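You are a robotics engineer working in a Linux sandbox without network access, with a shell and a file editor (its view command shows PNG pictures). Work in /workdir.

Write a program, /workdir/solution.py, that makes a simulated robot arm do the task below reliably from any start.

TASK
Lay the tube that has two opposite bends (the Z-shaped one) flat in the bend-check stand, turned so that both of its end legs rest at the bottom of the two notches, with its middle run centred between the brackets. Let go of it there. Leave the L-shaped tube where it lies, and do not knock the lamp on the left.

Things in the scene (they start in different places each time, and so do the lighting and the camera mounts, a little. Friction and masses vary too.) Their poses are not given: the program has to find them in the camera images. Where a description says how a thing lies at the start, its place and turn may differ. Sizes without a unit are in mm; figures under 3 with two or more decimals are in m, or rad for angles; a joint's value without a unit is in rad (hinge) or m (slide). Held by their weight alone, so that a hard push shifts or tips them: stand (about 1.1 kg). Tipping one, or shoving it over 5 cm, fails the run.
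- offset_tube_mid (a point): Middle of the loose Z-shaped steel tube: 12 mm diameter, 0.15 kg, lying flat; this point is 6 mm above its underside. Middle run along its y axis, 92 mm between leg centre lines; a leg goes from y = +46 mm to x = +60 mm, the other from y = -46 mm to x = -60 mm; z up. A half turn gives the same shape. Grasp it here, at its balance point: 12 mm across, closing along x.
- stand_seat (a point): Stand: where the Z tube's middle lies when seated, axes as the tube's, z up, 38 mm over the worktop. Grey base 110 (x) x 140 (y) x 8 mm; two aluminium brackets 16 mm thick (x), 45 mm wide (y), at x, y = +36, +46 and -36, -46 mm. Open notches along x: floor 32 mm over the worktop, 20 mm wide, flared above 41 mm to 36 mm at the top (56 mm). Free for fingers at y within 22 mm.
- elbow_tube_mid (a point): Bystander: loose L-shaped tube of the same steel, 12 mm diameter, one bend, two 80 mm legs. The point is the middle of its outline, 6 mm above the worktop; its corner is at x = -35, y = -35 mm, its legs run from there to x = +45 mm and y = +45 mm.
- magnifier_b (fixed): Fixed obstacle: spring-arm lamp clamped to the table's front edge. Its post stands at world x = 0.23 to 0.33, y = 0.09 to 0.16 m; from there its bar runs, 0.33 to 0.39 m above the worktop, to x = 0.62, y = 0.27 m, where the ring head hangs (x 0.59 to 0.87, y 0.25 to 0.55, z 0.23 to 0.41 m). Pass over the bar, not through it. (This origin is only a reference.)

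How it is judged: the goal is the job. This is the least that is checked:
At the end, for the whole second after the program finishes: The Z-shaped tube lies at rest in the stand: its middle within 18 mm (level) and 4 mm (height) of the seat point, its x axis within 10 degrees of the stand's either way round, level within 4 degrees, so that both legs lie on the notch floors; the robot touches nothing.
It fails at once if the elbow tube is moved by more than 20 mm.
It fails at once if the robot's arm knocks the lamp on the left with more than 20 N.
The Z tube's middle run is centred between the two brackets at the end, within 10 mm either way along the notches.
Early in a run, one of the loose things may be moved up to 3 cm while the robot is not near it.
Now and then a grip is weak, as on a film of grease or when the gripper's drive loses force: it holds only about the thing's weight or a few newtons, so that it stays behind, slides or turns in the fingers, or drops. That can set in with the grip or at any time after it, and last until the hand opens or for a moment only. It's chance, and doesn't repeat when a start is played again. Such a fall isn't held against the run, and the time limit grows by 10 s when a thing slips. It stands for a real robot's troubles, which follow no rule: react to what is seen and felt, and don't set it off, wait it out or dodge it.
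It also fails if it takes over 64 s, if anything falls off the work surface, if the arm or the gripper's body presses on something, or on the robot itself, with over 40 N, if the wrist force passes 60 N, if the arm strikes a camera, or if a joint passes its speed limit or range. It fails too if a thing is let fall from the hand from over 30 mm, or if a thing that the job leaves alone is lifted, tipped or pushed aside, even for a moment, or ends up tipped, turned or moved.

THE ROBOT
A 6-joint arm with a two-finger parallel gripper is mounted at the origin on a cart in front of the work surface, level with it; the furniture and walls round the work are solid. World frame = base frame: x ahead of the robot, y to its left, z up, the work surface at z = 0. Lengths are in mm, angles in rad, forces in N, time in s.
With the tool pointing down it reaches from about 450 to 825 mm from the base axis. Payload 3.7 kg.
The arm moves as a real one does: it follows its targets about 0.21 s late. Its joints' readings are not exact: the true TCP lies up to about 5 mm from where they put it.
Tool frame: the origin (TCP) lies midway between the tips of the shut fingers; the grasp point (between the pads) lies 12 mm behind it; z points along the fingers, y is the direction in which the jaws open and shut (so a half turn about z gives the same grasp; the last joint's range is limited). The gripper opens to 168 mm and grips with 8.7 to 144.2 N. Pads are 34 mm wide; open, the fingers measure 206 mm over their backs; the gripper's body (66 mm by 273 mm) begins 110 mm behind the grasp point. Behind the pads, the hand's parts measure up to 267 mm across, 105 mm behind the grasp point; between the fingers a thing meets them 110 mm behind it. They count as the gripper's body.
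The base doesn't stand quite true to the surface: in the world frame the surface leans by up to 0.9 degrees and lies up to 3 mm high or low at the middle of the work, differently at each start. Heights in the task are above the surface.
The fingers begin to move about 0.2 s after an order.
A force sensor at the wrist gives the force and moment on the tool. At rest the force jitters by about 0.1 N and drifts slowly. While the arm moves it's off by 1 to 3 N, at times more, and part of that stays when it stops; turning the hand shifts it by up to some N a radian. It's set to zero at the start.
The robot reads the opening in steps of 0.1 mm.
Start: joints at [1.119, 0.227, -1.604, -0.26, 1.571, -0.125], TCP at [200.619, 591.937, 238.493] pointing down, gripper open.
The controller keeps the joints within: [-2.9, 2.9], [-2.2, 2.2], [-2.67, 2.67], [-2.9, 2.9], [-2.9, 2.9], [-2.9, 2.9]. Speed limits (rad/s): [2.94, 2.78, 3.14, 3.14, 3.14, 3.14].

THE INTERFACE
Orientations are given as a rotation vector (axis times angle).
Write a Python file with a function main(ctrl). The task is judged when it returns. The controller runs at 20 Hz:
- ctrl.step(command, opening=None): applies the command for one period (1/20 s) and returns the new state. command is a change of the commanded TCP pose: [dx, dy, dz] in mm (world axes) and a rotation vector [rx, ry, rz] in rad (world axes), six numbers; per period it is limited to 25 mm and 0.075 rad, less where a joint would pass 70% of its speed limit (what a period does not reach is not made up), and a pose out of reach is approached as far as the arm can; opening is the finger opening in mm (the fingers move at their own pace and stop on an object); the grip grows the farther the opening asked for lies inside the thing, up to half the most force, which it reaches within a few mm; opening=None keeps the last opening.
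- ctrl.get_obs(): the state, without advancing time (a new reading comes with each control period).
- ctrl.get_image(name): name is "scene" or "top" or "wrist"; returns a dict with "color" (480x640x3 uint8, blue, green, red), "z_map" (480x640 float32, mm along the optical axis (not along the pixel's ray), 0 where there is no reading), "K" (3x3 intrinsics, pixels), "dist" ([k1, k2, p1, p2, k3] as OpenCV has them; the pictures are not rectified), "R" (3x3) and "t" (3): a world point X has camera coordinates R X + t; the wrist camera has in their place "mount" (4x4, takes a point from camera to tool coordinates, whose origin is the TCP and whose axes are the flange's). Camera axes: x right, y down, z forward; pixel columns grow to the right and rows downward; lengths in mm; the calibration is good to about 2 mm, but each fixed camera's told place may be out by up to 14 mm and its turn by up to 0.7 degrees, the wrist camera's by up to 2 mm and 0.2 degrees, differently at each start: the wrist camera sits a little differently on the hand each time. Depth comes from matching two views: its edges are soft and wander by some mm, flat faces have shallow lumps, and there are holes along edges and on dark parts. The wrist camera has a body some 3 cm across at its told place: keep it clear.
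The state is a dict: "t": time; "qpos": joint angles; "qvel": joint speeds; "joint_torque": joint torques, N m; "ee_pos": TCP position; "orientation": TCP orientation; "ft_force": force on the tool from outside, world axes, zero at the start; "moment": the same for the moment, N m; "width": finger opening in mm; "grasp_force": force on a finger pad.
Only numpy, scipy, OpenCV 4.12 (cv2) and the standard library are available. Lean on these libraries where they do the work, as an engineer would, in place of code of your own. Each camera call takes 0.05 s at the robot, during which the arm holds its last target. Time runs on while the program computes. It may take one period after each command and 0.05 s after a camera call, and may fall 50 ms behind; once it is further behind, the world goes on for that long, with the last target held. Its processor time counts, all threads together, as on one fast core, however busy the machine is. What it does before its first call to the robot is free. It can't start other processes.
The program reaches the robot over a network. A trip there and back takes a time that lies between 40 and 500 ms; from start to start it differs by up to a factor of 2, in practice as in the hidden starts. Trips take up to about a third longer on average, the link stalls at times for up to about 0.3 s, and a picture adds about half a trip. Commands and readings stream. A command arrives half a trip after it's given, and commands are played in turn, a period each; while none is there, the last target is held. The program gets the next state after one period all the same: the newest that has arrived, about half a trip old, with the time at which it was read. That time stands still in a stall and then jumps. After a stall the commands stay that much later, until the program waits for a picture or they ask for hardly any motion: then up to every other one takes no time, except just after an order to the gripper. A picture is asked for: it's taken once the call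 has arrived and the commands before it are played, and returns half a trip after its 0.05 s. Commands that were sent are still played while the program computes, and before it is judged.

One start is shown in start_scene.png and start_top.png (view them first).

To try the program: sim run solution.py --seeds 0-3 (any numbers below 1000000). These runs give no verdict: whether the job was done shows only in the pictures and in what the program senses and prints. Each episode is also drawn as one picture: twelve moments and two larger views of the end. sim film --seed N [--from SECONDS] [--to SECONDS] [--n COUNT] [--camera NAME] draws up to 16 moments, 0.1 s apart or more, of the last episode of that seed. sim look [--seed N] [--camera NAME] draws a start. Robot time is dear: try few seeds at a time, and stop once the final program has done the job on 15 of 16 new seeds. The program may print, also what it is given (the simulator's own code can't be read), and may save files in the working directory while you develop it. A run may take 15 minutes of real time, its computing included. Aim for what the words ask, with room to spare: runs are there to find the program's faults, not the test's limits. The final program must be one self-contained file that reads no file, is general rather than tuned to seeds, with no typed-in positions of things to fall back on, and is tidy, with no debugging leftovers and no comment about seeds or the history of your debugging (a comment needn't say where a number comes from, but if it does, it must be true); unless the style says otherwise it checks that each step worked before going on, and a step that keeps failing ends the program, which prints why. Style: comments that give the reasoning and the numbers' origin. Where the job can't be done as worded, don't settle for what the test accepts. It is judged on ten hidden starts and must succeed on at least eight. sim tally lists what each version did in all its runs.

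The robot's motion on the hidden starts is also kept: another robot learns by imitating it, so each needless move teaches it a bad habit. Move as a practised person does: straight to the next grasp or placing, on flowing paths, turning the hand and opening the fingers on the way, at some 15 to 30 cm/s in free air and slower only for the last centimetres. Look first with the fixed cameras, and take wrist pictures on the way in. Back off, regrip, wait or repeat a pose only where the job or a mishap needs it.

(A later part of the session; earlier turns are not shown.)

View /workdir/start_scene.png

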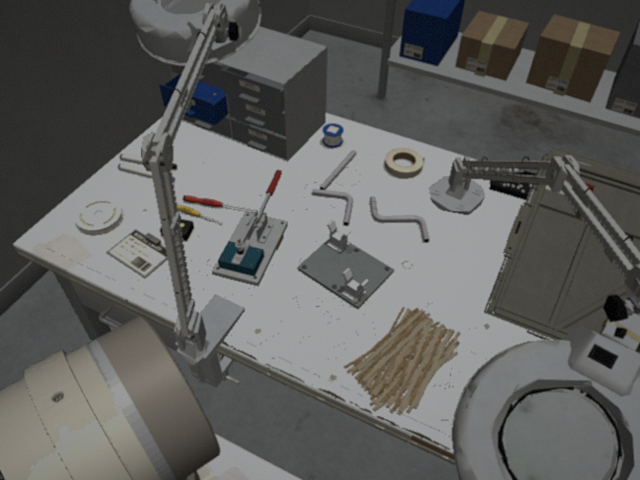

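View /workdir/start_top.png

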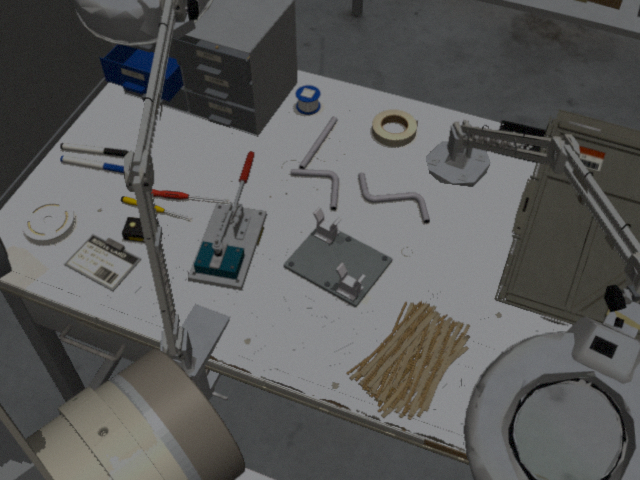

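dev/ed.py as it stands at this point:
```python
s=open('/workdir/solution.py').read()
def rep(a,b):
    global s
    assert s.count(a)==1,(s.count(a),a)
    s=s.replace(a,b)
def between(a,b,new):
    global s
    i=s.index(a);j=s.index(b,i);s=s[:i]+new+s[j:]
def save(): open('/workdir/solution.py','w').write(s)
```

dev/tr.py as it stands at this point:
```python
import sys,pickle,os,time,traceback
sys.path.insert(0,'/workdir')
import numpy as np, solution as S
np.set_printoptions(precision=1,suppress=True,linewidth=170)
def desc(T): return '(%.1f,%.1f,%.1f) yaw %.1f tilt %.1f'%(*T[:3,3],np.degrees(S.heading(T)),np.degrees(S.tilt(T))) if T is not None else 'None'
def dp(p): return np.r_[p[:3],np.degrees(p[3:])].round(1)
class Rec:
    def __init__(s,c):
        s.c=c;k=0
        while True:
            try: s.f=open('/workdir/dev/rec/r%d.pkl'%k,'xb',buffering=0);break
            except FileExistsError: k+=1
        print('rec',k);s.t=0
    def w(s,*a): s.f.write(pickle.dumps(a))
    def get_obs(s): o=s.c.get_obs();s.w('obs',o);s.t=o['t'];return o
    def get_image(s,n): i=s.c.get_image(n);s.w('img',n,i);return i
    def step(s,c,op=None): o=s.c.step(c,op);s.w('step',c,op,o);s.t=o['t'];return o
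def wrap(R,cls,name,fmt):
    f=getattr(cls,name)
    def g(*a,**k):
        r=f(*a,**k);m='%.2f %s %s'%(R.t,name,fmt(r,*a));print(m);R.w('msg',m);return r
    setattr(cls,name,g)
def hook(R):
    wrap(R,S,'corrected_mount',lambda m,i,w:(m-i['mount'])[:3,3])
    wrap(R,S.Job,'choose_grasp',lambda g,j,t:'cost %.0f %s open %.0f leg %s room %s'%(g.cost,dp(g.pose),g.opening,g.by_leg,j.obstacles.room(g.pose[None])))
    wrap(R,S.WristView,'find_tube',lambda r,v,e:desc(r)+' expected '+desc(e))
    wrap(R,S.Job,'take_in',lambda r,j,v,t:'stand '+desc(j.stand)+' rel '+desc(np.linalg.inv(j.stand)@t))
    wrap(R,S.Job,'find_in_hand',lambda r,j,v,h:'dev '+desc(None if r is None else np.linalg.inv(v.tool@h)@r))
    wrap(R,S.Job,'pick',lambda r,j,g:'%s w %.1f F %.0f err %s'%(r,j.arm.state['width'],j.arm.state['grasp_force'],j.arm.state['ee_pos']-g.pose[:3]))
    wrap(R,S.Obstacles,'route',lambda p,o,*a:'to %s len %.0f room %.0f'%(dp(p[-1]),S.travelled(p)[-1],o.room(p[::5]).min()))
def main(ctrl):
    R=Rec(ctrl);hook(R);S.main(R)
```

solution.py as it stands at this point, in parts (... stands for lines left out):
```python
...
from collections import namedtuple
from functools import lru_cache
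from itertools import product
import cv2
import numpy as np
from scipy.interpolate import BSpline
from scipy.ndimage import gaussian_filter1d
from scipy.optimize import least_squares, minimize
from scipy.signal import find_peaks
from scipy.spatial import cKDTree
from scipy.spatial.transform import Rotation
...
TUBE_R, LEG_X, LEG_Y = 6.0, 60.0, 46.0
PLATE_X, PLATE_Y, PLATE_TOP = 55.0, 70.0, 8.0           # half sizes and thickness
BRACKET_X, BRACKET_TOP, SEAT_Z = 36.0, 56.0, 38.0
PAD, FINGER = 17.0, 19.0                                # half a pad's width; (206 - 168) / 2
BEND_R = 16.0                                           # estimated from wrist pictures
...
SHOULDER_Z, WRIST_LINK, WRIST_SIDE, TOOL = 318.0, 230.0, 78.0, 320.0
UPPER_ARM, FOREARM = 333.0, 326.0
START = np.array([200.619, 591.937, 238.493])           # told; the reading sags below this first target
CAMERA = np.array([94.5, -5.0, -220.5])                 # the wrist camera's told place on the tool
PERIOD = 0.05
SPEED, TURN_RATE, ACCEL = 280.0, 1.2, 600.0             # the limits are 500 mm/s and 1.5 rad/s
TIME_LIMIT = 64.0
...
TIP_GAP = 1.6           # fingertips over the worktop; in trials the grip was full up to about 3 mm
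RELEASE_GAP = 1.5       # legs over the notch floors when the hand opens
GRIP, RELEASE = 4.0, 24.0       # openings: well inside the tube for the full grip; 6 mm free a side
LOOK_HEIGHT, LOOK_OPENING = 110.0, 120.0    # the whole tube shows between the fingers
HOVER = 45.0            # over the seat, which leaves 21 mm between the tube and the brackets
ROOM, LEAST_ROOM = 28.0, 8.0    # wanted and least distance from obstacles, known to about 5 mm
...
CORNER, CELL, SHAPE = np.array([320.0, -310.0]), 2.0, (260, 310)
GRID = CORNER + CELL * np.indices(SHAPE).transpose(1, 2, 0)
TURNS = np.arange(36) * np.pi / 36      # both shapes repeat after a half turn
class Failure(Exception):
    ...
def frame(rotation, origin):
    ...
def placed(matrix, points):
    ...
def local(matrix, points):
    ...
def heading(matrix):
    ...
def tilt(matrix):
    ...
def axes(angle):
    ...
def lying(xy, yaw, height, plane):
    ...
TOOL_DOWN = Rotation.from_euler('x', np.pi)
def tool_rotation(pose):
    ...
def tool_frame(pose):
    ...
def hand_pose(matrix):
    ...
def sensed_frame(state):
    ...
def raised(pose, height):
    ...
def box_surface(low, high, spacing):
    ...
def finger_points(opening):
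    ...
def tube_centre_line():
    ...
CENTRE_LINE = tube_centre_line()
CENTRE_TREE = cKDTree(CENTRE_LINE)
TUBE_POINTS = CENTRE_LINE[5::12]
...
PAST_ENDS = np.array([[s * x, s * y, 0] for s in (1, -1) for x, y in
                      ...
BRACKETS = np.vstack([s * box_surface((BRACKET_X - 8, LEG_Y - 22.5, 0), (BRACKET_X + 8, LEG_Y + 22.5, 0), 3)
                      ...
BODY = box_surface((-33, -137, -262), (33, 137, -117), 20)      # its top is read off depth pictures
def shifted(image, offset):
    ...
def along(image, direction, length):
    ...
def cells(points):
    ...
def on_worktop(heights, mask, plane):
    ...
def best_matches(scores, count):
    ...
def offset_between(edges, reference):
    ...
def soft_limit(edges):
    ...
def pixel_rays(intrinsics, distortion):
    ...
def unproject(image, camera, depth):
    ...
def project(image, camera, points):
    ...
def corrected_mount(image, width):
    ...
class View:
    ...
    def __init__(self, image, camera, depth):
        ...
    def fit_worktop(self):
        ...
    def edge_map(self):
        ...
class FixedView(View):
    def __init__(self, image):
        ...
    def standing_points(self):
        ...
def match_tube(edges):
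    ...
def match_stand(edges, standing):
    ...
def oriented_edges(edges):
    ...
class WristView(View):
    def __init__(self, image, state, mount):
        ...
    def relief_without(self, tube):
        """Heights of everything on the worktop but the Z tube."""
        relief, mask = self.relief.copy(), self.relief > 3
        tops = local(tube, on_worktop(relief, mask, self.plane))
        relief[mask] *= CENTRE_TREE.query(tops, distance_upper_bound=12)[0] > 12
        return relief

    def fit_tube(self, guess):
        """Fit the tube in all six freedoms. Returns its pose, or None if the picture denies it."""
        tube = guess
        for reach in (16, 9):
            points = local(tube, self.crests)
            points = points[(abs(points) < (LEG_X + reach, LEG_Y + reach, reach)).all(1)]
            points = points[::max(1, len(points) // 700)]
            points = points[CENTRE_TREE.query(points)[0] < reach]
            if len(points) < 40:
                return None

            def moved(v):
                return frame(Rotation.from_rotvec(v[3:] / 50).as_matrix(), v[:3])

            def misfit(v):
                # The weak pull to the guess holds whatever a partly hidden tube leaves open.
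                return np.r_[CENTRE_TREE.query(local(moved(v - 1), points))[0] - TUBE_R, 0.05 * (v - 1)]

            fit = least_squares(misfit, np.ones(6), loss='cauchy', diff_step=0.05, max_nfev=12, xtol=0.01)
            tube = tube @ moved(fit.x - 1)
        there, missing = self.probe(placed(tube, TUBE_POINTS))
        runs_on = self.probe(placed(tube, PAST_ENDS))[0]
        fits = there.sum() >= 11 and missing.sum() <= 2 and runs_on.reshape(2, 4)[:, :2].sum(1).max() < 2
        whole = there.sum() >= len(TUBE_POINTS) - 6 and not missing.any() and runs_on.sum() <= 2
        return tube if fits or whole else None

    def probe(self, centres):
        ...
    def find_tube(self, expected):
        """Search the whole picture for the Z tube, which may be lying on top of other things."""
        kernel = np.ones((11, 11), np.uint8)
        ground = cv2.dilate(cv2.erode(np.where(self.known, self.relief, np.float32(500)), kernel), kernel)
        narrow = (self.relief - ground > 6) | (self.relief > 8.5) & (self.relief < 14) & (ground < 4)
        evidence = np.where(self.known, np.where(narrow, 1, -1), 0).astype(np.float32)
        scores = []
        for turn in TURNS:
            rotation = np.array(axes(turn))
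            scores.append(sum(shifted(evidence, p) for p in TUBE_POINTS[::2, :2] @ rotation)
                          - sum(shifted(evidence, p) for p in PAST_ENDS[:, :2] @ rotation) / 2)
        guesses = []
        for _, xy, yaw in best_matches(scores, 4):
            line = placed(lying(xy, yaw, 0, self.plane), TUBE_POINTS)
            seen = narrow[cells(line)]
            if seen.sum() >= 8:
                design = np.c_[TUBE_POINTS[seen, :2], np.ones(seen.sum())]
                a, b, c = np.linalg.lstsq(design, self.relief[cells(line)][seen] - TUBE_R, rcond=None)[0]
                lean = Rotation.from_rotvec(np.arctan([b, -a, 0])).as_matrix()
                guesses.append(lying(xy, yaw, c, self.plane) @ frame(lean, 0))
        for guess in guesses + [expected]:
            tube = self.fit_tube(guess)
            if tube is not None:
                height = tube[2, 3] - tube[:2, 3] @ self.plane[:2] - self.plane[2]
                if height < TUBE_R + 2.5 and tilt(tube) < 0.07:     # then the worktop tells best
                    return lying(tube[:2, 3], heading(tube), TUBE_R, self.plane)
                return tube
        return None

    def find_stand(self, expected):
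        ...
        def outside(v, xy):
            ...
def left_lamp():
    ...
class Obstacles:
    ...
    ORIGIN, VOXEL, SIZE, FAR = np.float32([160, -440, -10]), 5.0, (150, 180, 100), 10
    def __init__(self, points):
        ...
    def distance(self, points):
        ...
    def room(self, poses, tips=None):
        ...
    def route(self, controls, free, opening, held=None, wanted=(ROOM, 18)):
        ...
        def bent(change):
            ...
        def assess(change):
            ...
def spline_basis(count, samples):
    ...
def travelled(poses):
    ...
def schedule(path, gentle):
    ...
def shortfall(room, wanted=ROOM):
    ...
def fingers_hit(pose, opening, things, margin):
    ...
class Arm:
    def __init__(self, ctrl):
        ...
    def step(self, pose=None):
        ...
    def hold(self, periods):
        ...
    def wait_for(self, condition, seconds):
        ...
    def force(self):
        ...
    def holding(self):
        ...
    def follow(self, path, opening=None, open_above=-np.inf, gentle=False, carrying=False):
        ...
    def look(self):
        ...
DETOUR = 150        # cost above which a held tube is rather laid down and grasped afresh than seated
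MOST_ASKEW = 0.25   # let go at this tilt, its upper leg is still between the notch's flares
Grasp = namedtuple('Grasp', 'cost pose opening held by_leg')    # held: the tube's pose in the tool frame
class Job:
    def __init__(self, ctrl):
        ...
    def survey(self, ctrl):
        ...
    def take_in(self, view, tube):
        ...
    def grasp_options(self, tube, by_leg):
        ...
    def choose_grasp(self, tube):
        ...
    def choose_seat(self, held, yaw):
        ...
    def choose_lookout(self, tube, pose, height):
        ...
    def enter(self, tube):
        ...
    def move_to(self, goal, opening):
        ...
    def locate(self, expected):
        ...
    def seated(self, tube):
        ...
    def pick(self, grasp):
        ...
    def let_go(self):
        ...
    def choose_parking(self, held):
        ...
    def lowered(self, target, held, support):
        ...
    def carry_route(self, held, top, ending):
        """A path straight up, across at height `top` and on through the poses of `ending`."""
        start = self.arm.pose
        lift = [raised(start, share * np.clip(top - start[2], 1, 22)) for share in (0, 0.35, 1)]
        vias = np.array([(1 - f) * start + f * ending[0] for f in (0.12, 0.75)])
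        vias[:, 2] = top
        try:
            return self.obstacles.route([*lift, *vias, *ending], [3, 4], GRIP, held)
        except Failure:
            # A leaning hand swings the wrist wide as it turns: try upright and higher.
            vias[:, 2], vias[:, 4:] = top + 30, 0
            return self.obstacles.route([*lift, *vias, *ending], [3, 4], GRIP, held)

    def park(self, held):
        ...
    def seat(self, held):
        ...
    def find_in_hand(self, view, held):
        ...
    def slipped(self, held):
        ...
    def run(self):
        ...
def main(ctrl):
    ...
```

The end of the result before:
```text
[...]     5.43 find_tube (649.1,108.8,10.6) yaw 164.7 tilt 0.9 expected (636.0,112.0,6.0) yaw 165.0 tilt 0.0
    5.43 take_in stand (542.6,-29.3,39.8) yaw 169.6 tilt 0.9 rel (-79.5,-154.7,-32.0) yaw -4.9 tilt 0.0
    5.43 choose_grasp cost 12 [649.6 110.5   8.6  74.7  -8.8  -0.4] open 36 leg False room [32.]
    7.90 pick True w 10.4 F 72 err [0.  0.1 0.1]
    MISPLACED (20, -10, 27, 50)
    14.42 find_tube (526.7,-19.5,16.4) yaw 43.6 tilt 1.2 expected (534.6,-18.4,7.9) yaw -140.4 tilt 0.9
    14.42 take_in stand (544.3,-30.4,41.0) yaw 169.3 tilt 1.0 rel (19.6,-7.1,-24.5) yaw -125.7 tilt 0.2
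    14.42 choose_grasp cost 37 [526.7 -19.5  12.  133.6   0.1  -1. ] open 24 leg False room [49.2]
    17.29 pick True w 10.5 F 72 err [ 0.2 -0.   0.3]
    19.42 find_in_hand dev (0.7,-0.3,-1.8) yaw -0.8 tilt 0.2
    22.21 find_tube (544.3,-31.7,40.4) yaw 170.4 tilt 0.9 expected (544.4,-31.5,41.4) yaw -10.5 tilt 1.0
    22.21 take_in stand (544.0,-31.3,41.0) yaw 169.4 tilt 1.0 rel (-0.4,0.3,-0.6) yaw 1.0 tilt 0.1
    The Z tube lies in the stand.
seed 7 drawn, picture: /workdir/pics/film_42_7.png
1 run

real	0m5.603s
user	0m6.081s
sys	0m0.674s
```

```bash
cd /workdir; python3 - <<'E'
import sys; sys.path.insert(0,'/workdir/dev')
from ed import *
rep('''        lift = [raised(start, share * np.clip(top - start[2], 1, 22)) for share in (0, 0.35, 1)]
''','''        heights = placed(tool_frame(start) @ held, TUBE_POINTS)[:, 2]
        top += heights.mean() - heights.min()       # a tilted tube hangs lower
        # Off the worktop the path may soon bend; a tube that fell into the stand must first be clear of it.
        straight = 22 if heights.mean() < self.stand[2, 3] - SEAT_Z + 12 else 100
        lift = [raised(start, share * np.clip(top - start[2], 1, straight)) for share in (0, 0.35, 1)]
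''')
rep("def fit_tube(self, guess):","def fit_tube(self, guess, least_seen=0.33):")
rep("fits = there.sum() >= 11 and","fits = there.mean() >= least_seen and")
rep('''        whole = there.sum() >= len(TUBE_POINTS) - 6 and not missing.any() and runs_on.sum() <= 2
''','''        # Seen nearly whole, it is the Z tube even if another one touches one of its ends.
        whole = there.mean() > 0.8 and not missing.any() and runs_on.sum() <= 2
''')
rep('''            tube = self.fit_tube(guess)
''','''            # A half-hidden L looks like a half-hidden Z, so far from the expected place ask to see more.
            tube = self.fit_tube(guess, 0.33 if np.linalg.norm(guess[:2, 3] - expected[:2, 3]) < 55 else 0.7)
''')
save()
E
cat > dev/swap.py <<'E'
import sys; sys.path.insert(0,'/workdir/dev')
from tr import *
def main(ctrl):
    R=Rec(ctrl);hook(R);m=S.match_tube
    def sw(e): r=m(e);return [r[1],r[0],r[2]]
    S.match_tube=sw;S.main(R)
E
sim run dev/swap.py --seeds 18 | grep -v "mount"; sim run dev/tr.py --seeds 11,14,15,16,17,19,23,28 | grep -v "picture\|take_in\|mount"
```

```text
seed 18: ran (17.98 s, 0.86 s of it while the program computed)
  peaks (forces smoothed over 0.04 s; joint_speed as a share of its limit): {'wrist_N': 3.42, 'joint_speed': 0.36}
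  printed:
    rec 28
    0.73 choose_grasp cost 0 [656.   44.    1.6  75.    0.    0. ] open 36 leg False room [50.]
    0.73 route to [656.   44.  111.6  75.    0.    0. ] len 995 room 50
    5.67 find_tube None expected (656.0,44.0,6.0) yaw 165.0 tilt 0.0
    5.67 route to [656.  44. 190.  75.   0.   0.] len 78 room 50
    7.24 find_tube (590.5,-102.4,9.9) yaw 110.3 tilt 1.0 expected (656.0,44.0,6.0) yaw 165.0 tilt 0.0
    7.24 take_in stand (430.0,-24.0,39.4) yaw 165.0 tilt 1.0 rel (-174.8,34.4,-32.0) yaw -54.7 tilt 0.0
    7.24 choose_grasp cost 38 [585.3 -88.3   5.4  20.3  -1.   -0.1] open 66 leg False room [21.2]
    7.24 route to [585.3 -88.3   5.4  20.3  -1.   -0.1] len 252 room 21
    11.26 pick True w 10.5 F 72 err [ 0.1 -0.2  0.2]
    11.26 route to [430.  -24.1  81.5  75.   -0.5  -0.9] len 241 room 21
    13.60 find_in_hand dev (-1.5,-0.5,-0.2) yaw -0.8 tilt 0.3
    13.60 route to [446.2 -25.4  36.5  75.   -0.8  -0.8] len 52 room 50
    15.07 route to [446.2 -25.4 106.5  75.   -0.8  -0.8] len 70 room 50
    16.52 find_tube (447.7,-25.2,39.7) yaw 164.3 tilt 1.3 expected (447.7,-25.3,40.7) yaw 164.2 tilt 1.0
    16.52 take_in stand (448.0,-25.2,40.0) yaw 164.0 tilt 1.0 rel (0.2,0.0,-0.3) yaw 0.4 tilt 0.3
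    The Z tube lies in the stand.
seed 18 drawn, picture: /workdir/pics/film_43_18.png
1 run
seed 11: ran (28.3 s, 1.44 s of it while the program computed)
  peaks (forces smoothed over 0.04 s; joint_speed as a share of its limit): {'wrist_N': 4.64, 'joint_speed': 0.36}
  printed:
    rec 30
    0.77 choose_grasp cost 80 [ 560.3 -143.8    4.   -35.    -8.     0. ] open 36 leg True room [44.2]
    0.77 route to [ 560.3 -143.8  114.   -35.    -8.     0. ] len 1073 room 50
    6.08 find_tube (640.0,-151.6,6.8) yaw 141.7 tilt 0.5 expected (618.0,-128.0,6.0) yaw 145.0 tilt 0.0
    6.08 choose_grasp cost 75 [ 581.5 -164.     4.3  -38.3   -8.5    0. ] open 36 leg True room [32.]
    6.08 route to [ 581.5 -164.     4.3  -38.3   -8.5    0. ] len 115 room 32
    8.75 pick True w 10.8 F 72 err [-0.  -0.1  0.1]
    8.75 route to [572.2 -97.6   5.4 -13.3  -8.5  -0.2] len 140 room 32
    10.66 choose_grasp cost 19 [620.  -61.6   3.2  76.7   0.2  -0.5] open 36 leg False room [36.4]
    10.66 route to [620.  -61.6 113.2  76.7   0.2  -0.5] len 389 room 27
    13.48 find_tube (620.9,-59.8,6.3) yaw 166.9 tilt 0.7 expected (620.0,-61.6,7.6) yaw 166.7 tilt 0.5
    13.48 choose_grasp cost 1 [620.9 -59.8   1.9  76.9   0.2  -0.7] open 36 leg False room [40.3]
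    13.48 route to [620.9 -59.8   1.9  76.9   0.2  -0.7] len 111 room 40
    16.52 pick True w 10.5 F 72 err [ 0.1 -0.   0.1]
    16.52 route to [471.4 -46.   78.6  72.7   0.1  -0.7] len 214 room 40
    The tube slipped in the fingers.
    17.09 route to [621.  -59.8 116.3  76.9   0.2  -0.7] len 110 room 41
    18.97 find_tube (622.2,-60.0,7.7) yaw 166.6 tilt 0.9 expected (621.0,-59.8,6.3) yaw 166.9 tilt 0.7
    18.97 choose_grasp cost 1 [622.2 -60.    3.3  76.6   0.1  -0.9] open 36 leg False room [36.4]
    18.97 route to [622.2 -60.    3.3  76.6   0.1  -0.9] len 113 room 37
    21.96 pick True w 10.4 F 72 err [0.2 0.1 0.2]
    21.96 route to [472.  -45.5  79.6  72.6   0.1  -0.9] len 215 room 36
    24.03 find_in_hand dev (-1.5,0.9,-1.3) yaw 0.1 tilt 0.7
    24.03 route to [470.8 -46.   35.7  71.9   0.2  -1.5] len 44 room 50
    25.42 route to [470.8 -46.  105.7  71.9   0.2  -1.5] len 70 room 50
    26.81 find_tube (472.1,-47.1,37.3) yaw 160.9 tilt 0.9 expected (471.9,-47.4,38.8) yaw 162.0 tilt 0.8
    The Z tube lies in the stand.
seed 14: ran (28.79 s, 1.09 s of it while the program computed)
  peaks (forces smoothed over 0.04 s; joint_speed as a share of its limit): {'wrist_N': 3.64, 'joint_speed': 0.44}
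  printed:
    rec 31
    0.74 choose_grasp cost 72 [ 545.4 -147.2    1.6  115.     0.     0. ] open 36 leg True room [50.]
    0.74 route to [ 595.4 -147.2  111.6  115.     0.     0. ] len 1079 room 50
    5.90 find_tube (608.7,-184.6,9.6) yaw 115.0 tilt 0.6 expected (604.0,-164.0,6.0) yaw 115.0 tilt 0.0
    5.90 choose_grasp cost 70 [ 550.1 -167.8    4.6  115.     0.5   -0.4] open 36 leg True room [50.]
    5.90 route to [ 550.1 -167.8    4.6  115.     0.5   -0.4] len 122 room 50
    8.98 pick True w 10.9 F 72 err [ 0.  -0.1  0.1]
    8.98 route to [573.9 -58.9   5.8  65.    0.   -0.6] len 238 room 49
    The tube slipped in the fingers.
    9.58 choose_grasp cost 70 [ 550.1 -167.9    4.6  115.     0.5   -0.4] open 36 leg True room [50.]
    9.58 route to [ 575.1 -192.9  114.6  115.     0.5   -0.4] len 113 room 41
    11.40 find_tube (609.9,-183.9,10.4) yaw 114.5 tilt 0.7 expected (608.7,-184.7,9.6) yaw 115.0 tilt 0.6
    11.40 choose_grasp cost 70 [ 551.4 -166.6    5.3  114.5    0.5   -0.4] open 36 leg True room [50.]
    11.40 route to [ 551.4 -166.6    5.3  114.5    0.5   -0.4] len 117 room 43
    14.45 pick True w 10.9 F 72 err [0.1 0.  0.1]
    14.45 route to [585.6 -58.    6.6  64.5   0.   -0.7] len 238 room 46
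    16.86 choose_grasp cost 24 [ 609.9 -113.9    7.2  -25.5   -0.7   -0. ] open 36 leg False room [38.1]
    16.86 route to [ 609.9 -113.9  117.2  -25.5   -0.7   -0. ] len 388 room 28
    19.65 find_tube (609.2,-117.1,9.4) yaw 63.6 tilt 0.7 expected (609.9,-113.9,11.6) yaw 64.5 tilt 0.7
    19.65 choose_grasp cost 5 [ 609.2 -117.1    5.   -26.4   -0.7    0.1] open 36 leg False room [33.5]
    19.65 route to [ 609.2 -117.1    5.   -26.4   -0.7    0.1] len 112 room 32
    22.11 pick True w 10.5 F 72 err [0.1 0.1 0.1]
    22.11 route to [457.1 -26.6  82.1 -77.5  -0.4   0.5] len 262 room 34
    24.38 find_in_hand dev (-1.0,-0.7,-0.1) yaw -1.0 tilt 0.3
    24.38 route to [453.6 -28.8  36.4 -76.2  -0.4   0.3] len 46 room 50
    25.73 route to [453.6 -28.8 106.4 -76.2  -0.4   0.3] len 74 room 50
    27.25 find_tube (451.9,-29.4,39.2) yaw 13.0 tilt 0.7 expected (452.8,-29.8,40.8) yaw 12.9 tilt 0.7
    The Z tube lies in the stand.
seed 15: ran (15.37 s, 0.78 s of it while the program computed)
  peaks (forces smoothed over 0.04 s; joint_speed as a share of its limit): {'wrist_N': 2.89, 'joint_speed': 0.23}
  printed:
    rec 29
    0.71 choose_grasp cost 25 [622.1 -91.4   1.6  85.    0.    0. ] open 96 leg False room [26.5]
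    0.71 route to [622.1 -91.4 111.6  85.    0.    0. ] len 1049 room 50
    5.78 find_tube (645.2,-120.9,3.8) yaw 172.5 tilt 0.6 expected (652.0,-94.0,6.0) yaw 175.0 tilt 0.0
    5.78 choose_grasp cost 53 [ 601.3 -110.1   -0.7   82.5   -0.6   -0.2] open 126 leg False room [18.]
    5.78 route to [ 601.3 -110.1   -0.7   82.5   -0.6   -0.2] len 117 room 17
    9.07 pick True w 10.5 F 72 err [0.1 0.  0. ]
    9.07 route to [457.9   9.4  78.   72.4  -0.6  -0.1] len 249 room 18
    11.32 find_in_hand dev (0.7,-0.0,-0.0) yaw 0.0 tilt 0.3
    11.32 route to [457.8   8.   33.5  72.5  -0.5  -0.4] len 45 room 37
    12.67 route to [457.8   8.  103.5  72.5  -0.5  -0.4] len 70 room 37
    13.91 find_tube (455.2,3.8,36.0) yaw 162.0 tilt 0.7 expected (455.6,3.5,37.9) yaw 162.5 tilt 0.7
    The Z tube lies in the stand.
seed 16: ran (15.39 s, 0.74 s of it while the program computed)
  peaks (forces smoothed over 0.04 s; joint_speed as a share of its limit): {'wrist_N': 2.31, 'joint_speed': 0.29}
  printed:
    rec 32
    0.95 choose_grasp cost 15 [611.4  83.7   4.  110.   -8.    0. ] open 36 leg False room [43.3]
    0.95 route to [611.4  83.7 114.  110.   -8.    0. ] len 971 room 50
    5.80 find_tube (619.9,114.6,10.8) yaw 21.0 tilt 0.3 expected (612.0,82.0,6.0) yaw 20.0 tilt 0.0
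    5.80 choose_grasp cost 18 [619.3 116.3   8.7 111.   -7.7   0. ] open 36 leg False room [28.3]
    5.80 route to [619.3 116.3   8.7 111.   -7.7   0. ] len 113 room 25
    8.44 pick True w 10.2 F 72 err [ 0.1 -0.1  0.1]
    8.44 route to [465.4  -4.1  87.5  83.4  -7.7  -0.1] len 237 room 22
    10.95 find_in_hand dev (0.4,0.4,0.2) yaw -0.2 tilt 0.4
    10.95 route to [467.9  -6.7  43.2  83.9  -8.   -0.3] len 45 room 50
    12.38 route to [467.9  -6.7 113.2  83.9  -8.   -0.3] len 70 room 50
    13.89 find_tube (468.9,-7.9,43.9) yaw 173.3 tilt 0.6 expected (468.2,-8.1,45.5) yaw -6.4 tilt 0.4
    The Z tube lies in the stand.
seed 17: ran (14.47 s, 0.7 s of it while the program computed)
  peaks (forces smoothed over 0.04 s; joint_speed as a share of its limit): {'wrist_N': 4.24, 'joint_speed': 0.42}
  printed:
    rec 33
    0.88 choose_grasp cost 8 [ 556.  -100.     1.6  135.     0.     0. ] open 36 leg False room [50.]
    0.88 route to [ 556.  -100.   111.6  135.     0.     0. ] len 1048 room 50
    5.92 find_tube (560.6,-108.7,7.5) yaw 40.9 tilt 1.0 expected (556.0,-100.0,6.0) yaw 45.0 tilt 0.0
    5.92 choose_grasp cost 5 [ 560.6 -108.7    3.1  130.9   -0.3   -0.9] open 36 leg False room [50.]
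    5.92 route to [ 560.6 -108.7    3.1  130.9   -0.3   -0.9] len 109 room 50
    8.23 pick True w 10.5 F 72 err [ 0.1 -0.1  0.2]
    8.23 route to [455.1 -10.3  82.1  84.5  -0.9  -0.4] len 245 room 50
    10.32 find_in_hand dev (0.5,-0.7,-0.3) yaw -0.2 tilt 0.5
    10.32 route to [455.1 -11.1  37.5  84.8  -0.7  -0.9] len 45 room 48
    11.66 route to [455.1 -11.1 107.5  84.8  -0.7  -0.9] len 70 room 48
    12.93 find_tube (455.4,-11.7,39.7) yaw -5.5 tilt 0.9 expected (455.5,-11.9,41.5) yaw -5.4 tilt 0.9
    The Z tube lies in the stand.
seed 19: ran (15.18 s, 0.56 s of it while the program computed)
  peaks (forces smoothed over 0.04 s; joint_speed as a share of its limit): {'wrist_N': 3.77, 'joint_speed': 0.3}
  printed:
    rec 34
    0.82 choose_grasp cost 6 [630.  -16.    1.6 115.    0.    0. ] open 36 leg False room [50.]
    0.82 route to [630.  -16.  111.6 115.    0.    0. ] len 1011 room 50
    5.89 find_tube (633.1,-28.3,7.5) yaw 26.2 tilt 0.9 expected (630.0,-16.0,6.0) yaw 25.0 tilt 0.0
    5.89 choose_grasp cost 6 [633.1 -28.3   3.1 116.2  -0.3  -0.9] open 36 leg False room [50.]
    5.89 route to [633.1 -28.3   3.1 116.2  -0.3  -0.9] len 110 room 50
    8.29 pick True w 10.5 F 72 err [ 0.2 -0.   0.2]
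    8.29 route to [413.2  17.5  79.6  73.7  -0.8  -0.4] len 282 room 33
    10.66 find_in_hand dev (-0.4,-0.3,0.5) yaw -0.9 tilt 0.5
    10.66 route to [414.5  15.6  34.5  74.   -0.8  -1.1] len 45 room 26
    12.07 route to [414.5  15.6 104.5  74.   -0.8  -1.1] len 70 room 26
    13.61 find_tube (414.7,15.3,38.2) yaw 163.2 tilt 1.1 expected (414.0,15.3,39.4) yaw -17.0 tilt 1.0
    The Z tube lies in the stand.
seed 23: ran (15.71 s, 0.51 s of it while the program computed)
  peaks (forces smoothed over 0.04 s; joint_speed as a share of its limit): {'wrist_N': 7.2, 'joint_speed': 0.29}
  printed:
    rec 35
    0.79 choose_grasp cost 3 [ 686.  -116.     1.6  105.     0.     0. ] open 36 leg False room [29.2]
    0.79 route to [ 686.  -116.   111.6  105.     0.     0. ] len 1078 room 50
    5.98 find_tube (698.5,-100.3,12.2) yaw 15.5 tilt 0.7 expected (686.0,-116.0,6.0) yaw 15.0 tilt 0.0
    5.98 choose_grasp cost 2 [ 698.5 -100.3    7.8  105.5    0.6   -0.5] open 36 leg False room [38.4]
    5.98 route to [ 698.5 -100.3    7.8  105.5    0.6   -0.5] len 107 room 38
    9.17 pick True w 10.5 F 73 err [ 0.2 -0.5  0.5]
    9.17 route to [557.7 -74.7  84.6  91.4   0.5  -0.6] len 208 room 38
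    11.29 find_in_hand dev (0.5,0.4,-0.3) yaw -0.2 tilt 0.2
    11.29 route to [557.1 -77.   40.8  91.3   0.5  -0.4] len 44 room 50
    12.67 route to [557.1 -77.  110.8  91.3   0.5  -0.4] len 70 room 50
    14.22 find_tube (558.7,-75.9,43.5) yaw 1.1 tilt 1.0 expected (557.6,-76.6,44.8) yaw 1.2 tilt 0.8
    The Z tube lies in the stand.
seed 28: ran (15.76 s, 0.82 s of it while the program computed)
  peaks (forces smoothed over 0.04 s; joint_speed as a share of its limit): {'wrist_N': 2.95, 'joint_speed': 0.27}
  printed:
    rec 36
    0.66 choose_grasp cost 28 [677.2 171.2   6.   70.  -15.    0. ] open 36 leg False room [29.2]
    0.66 route to [677.2 146.2 156.   70.  -15.    0. ] len 945 room 48
    5.38 find_tube (671.3,143.9,13.1) yaw 159.9 tilt 0.8 expected (676.0,168.0,6.0) yaw 160.0 tilt 0.0
    5.38 choose_grasp cost 21 [672.  145.6  11.1  70.   -8.6  -0.5] open 36 leg False room [25.]
    5.38 route to [672.  145.6  11.1  70.   -8.6  -0.5] len 155 room 22
    8.97 pick True w 10.1 F 72 err [ 0.  -0.   0.1]
    8.97 route to [456.5  17.8  86.2  75.   -8.5  -0.6] len 289 room 22
    11.49 find_in_hand dev (0.1,0.1,-0.2) yaw -1.8 tilt 0.6
    11.49 route to [454.5  14.7  42.1  74.2  -9.1  -0.5] len 45 room 50
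    12.88 route to [454.5  14.7 112.1  74.2  -9.1  -0.5] len 70 room 50
    14.25 find_tube (454.1,12.6,42.3) yaw 163.6 tilt 0.8 expected (453.9,12.9,43.9) yaw 162.4 tilt 0.8
    The Z tube lies in the stand.
8 run
```

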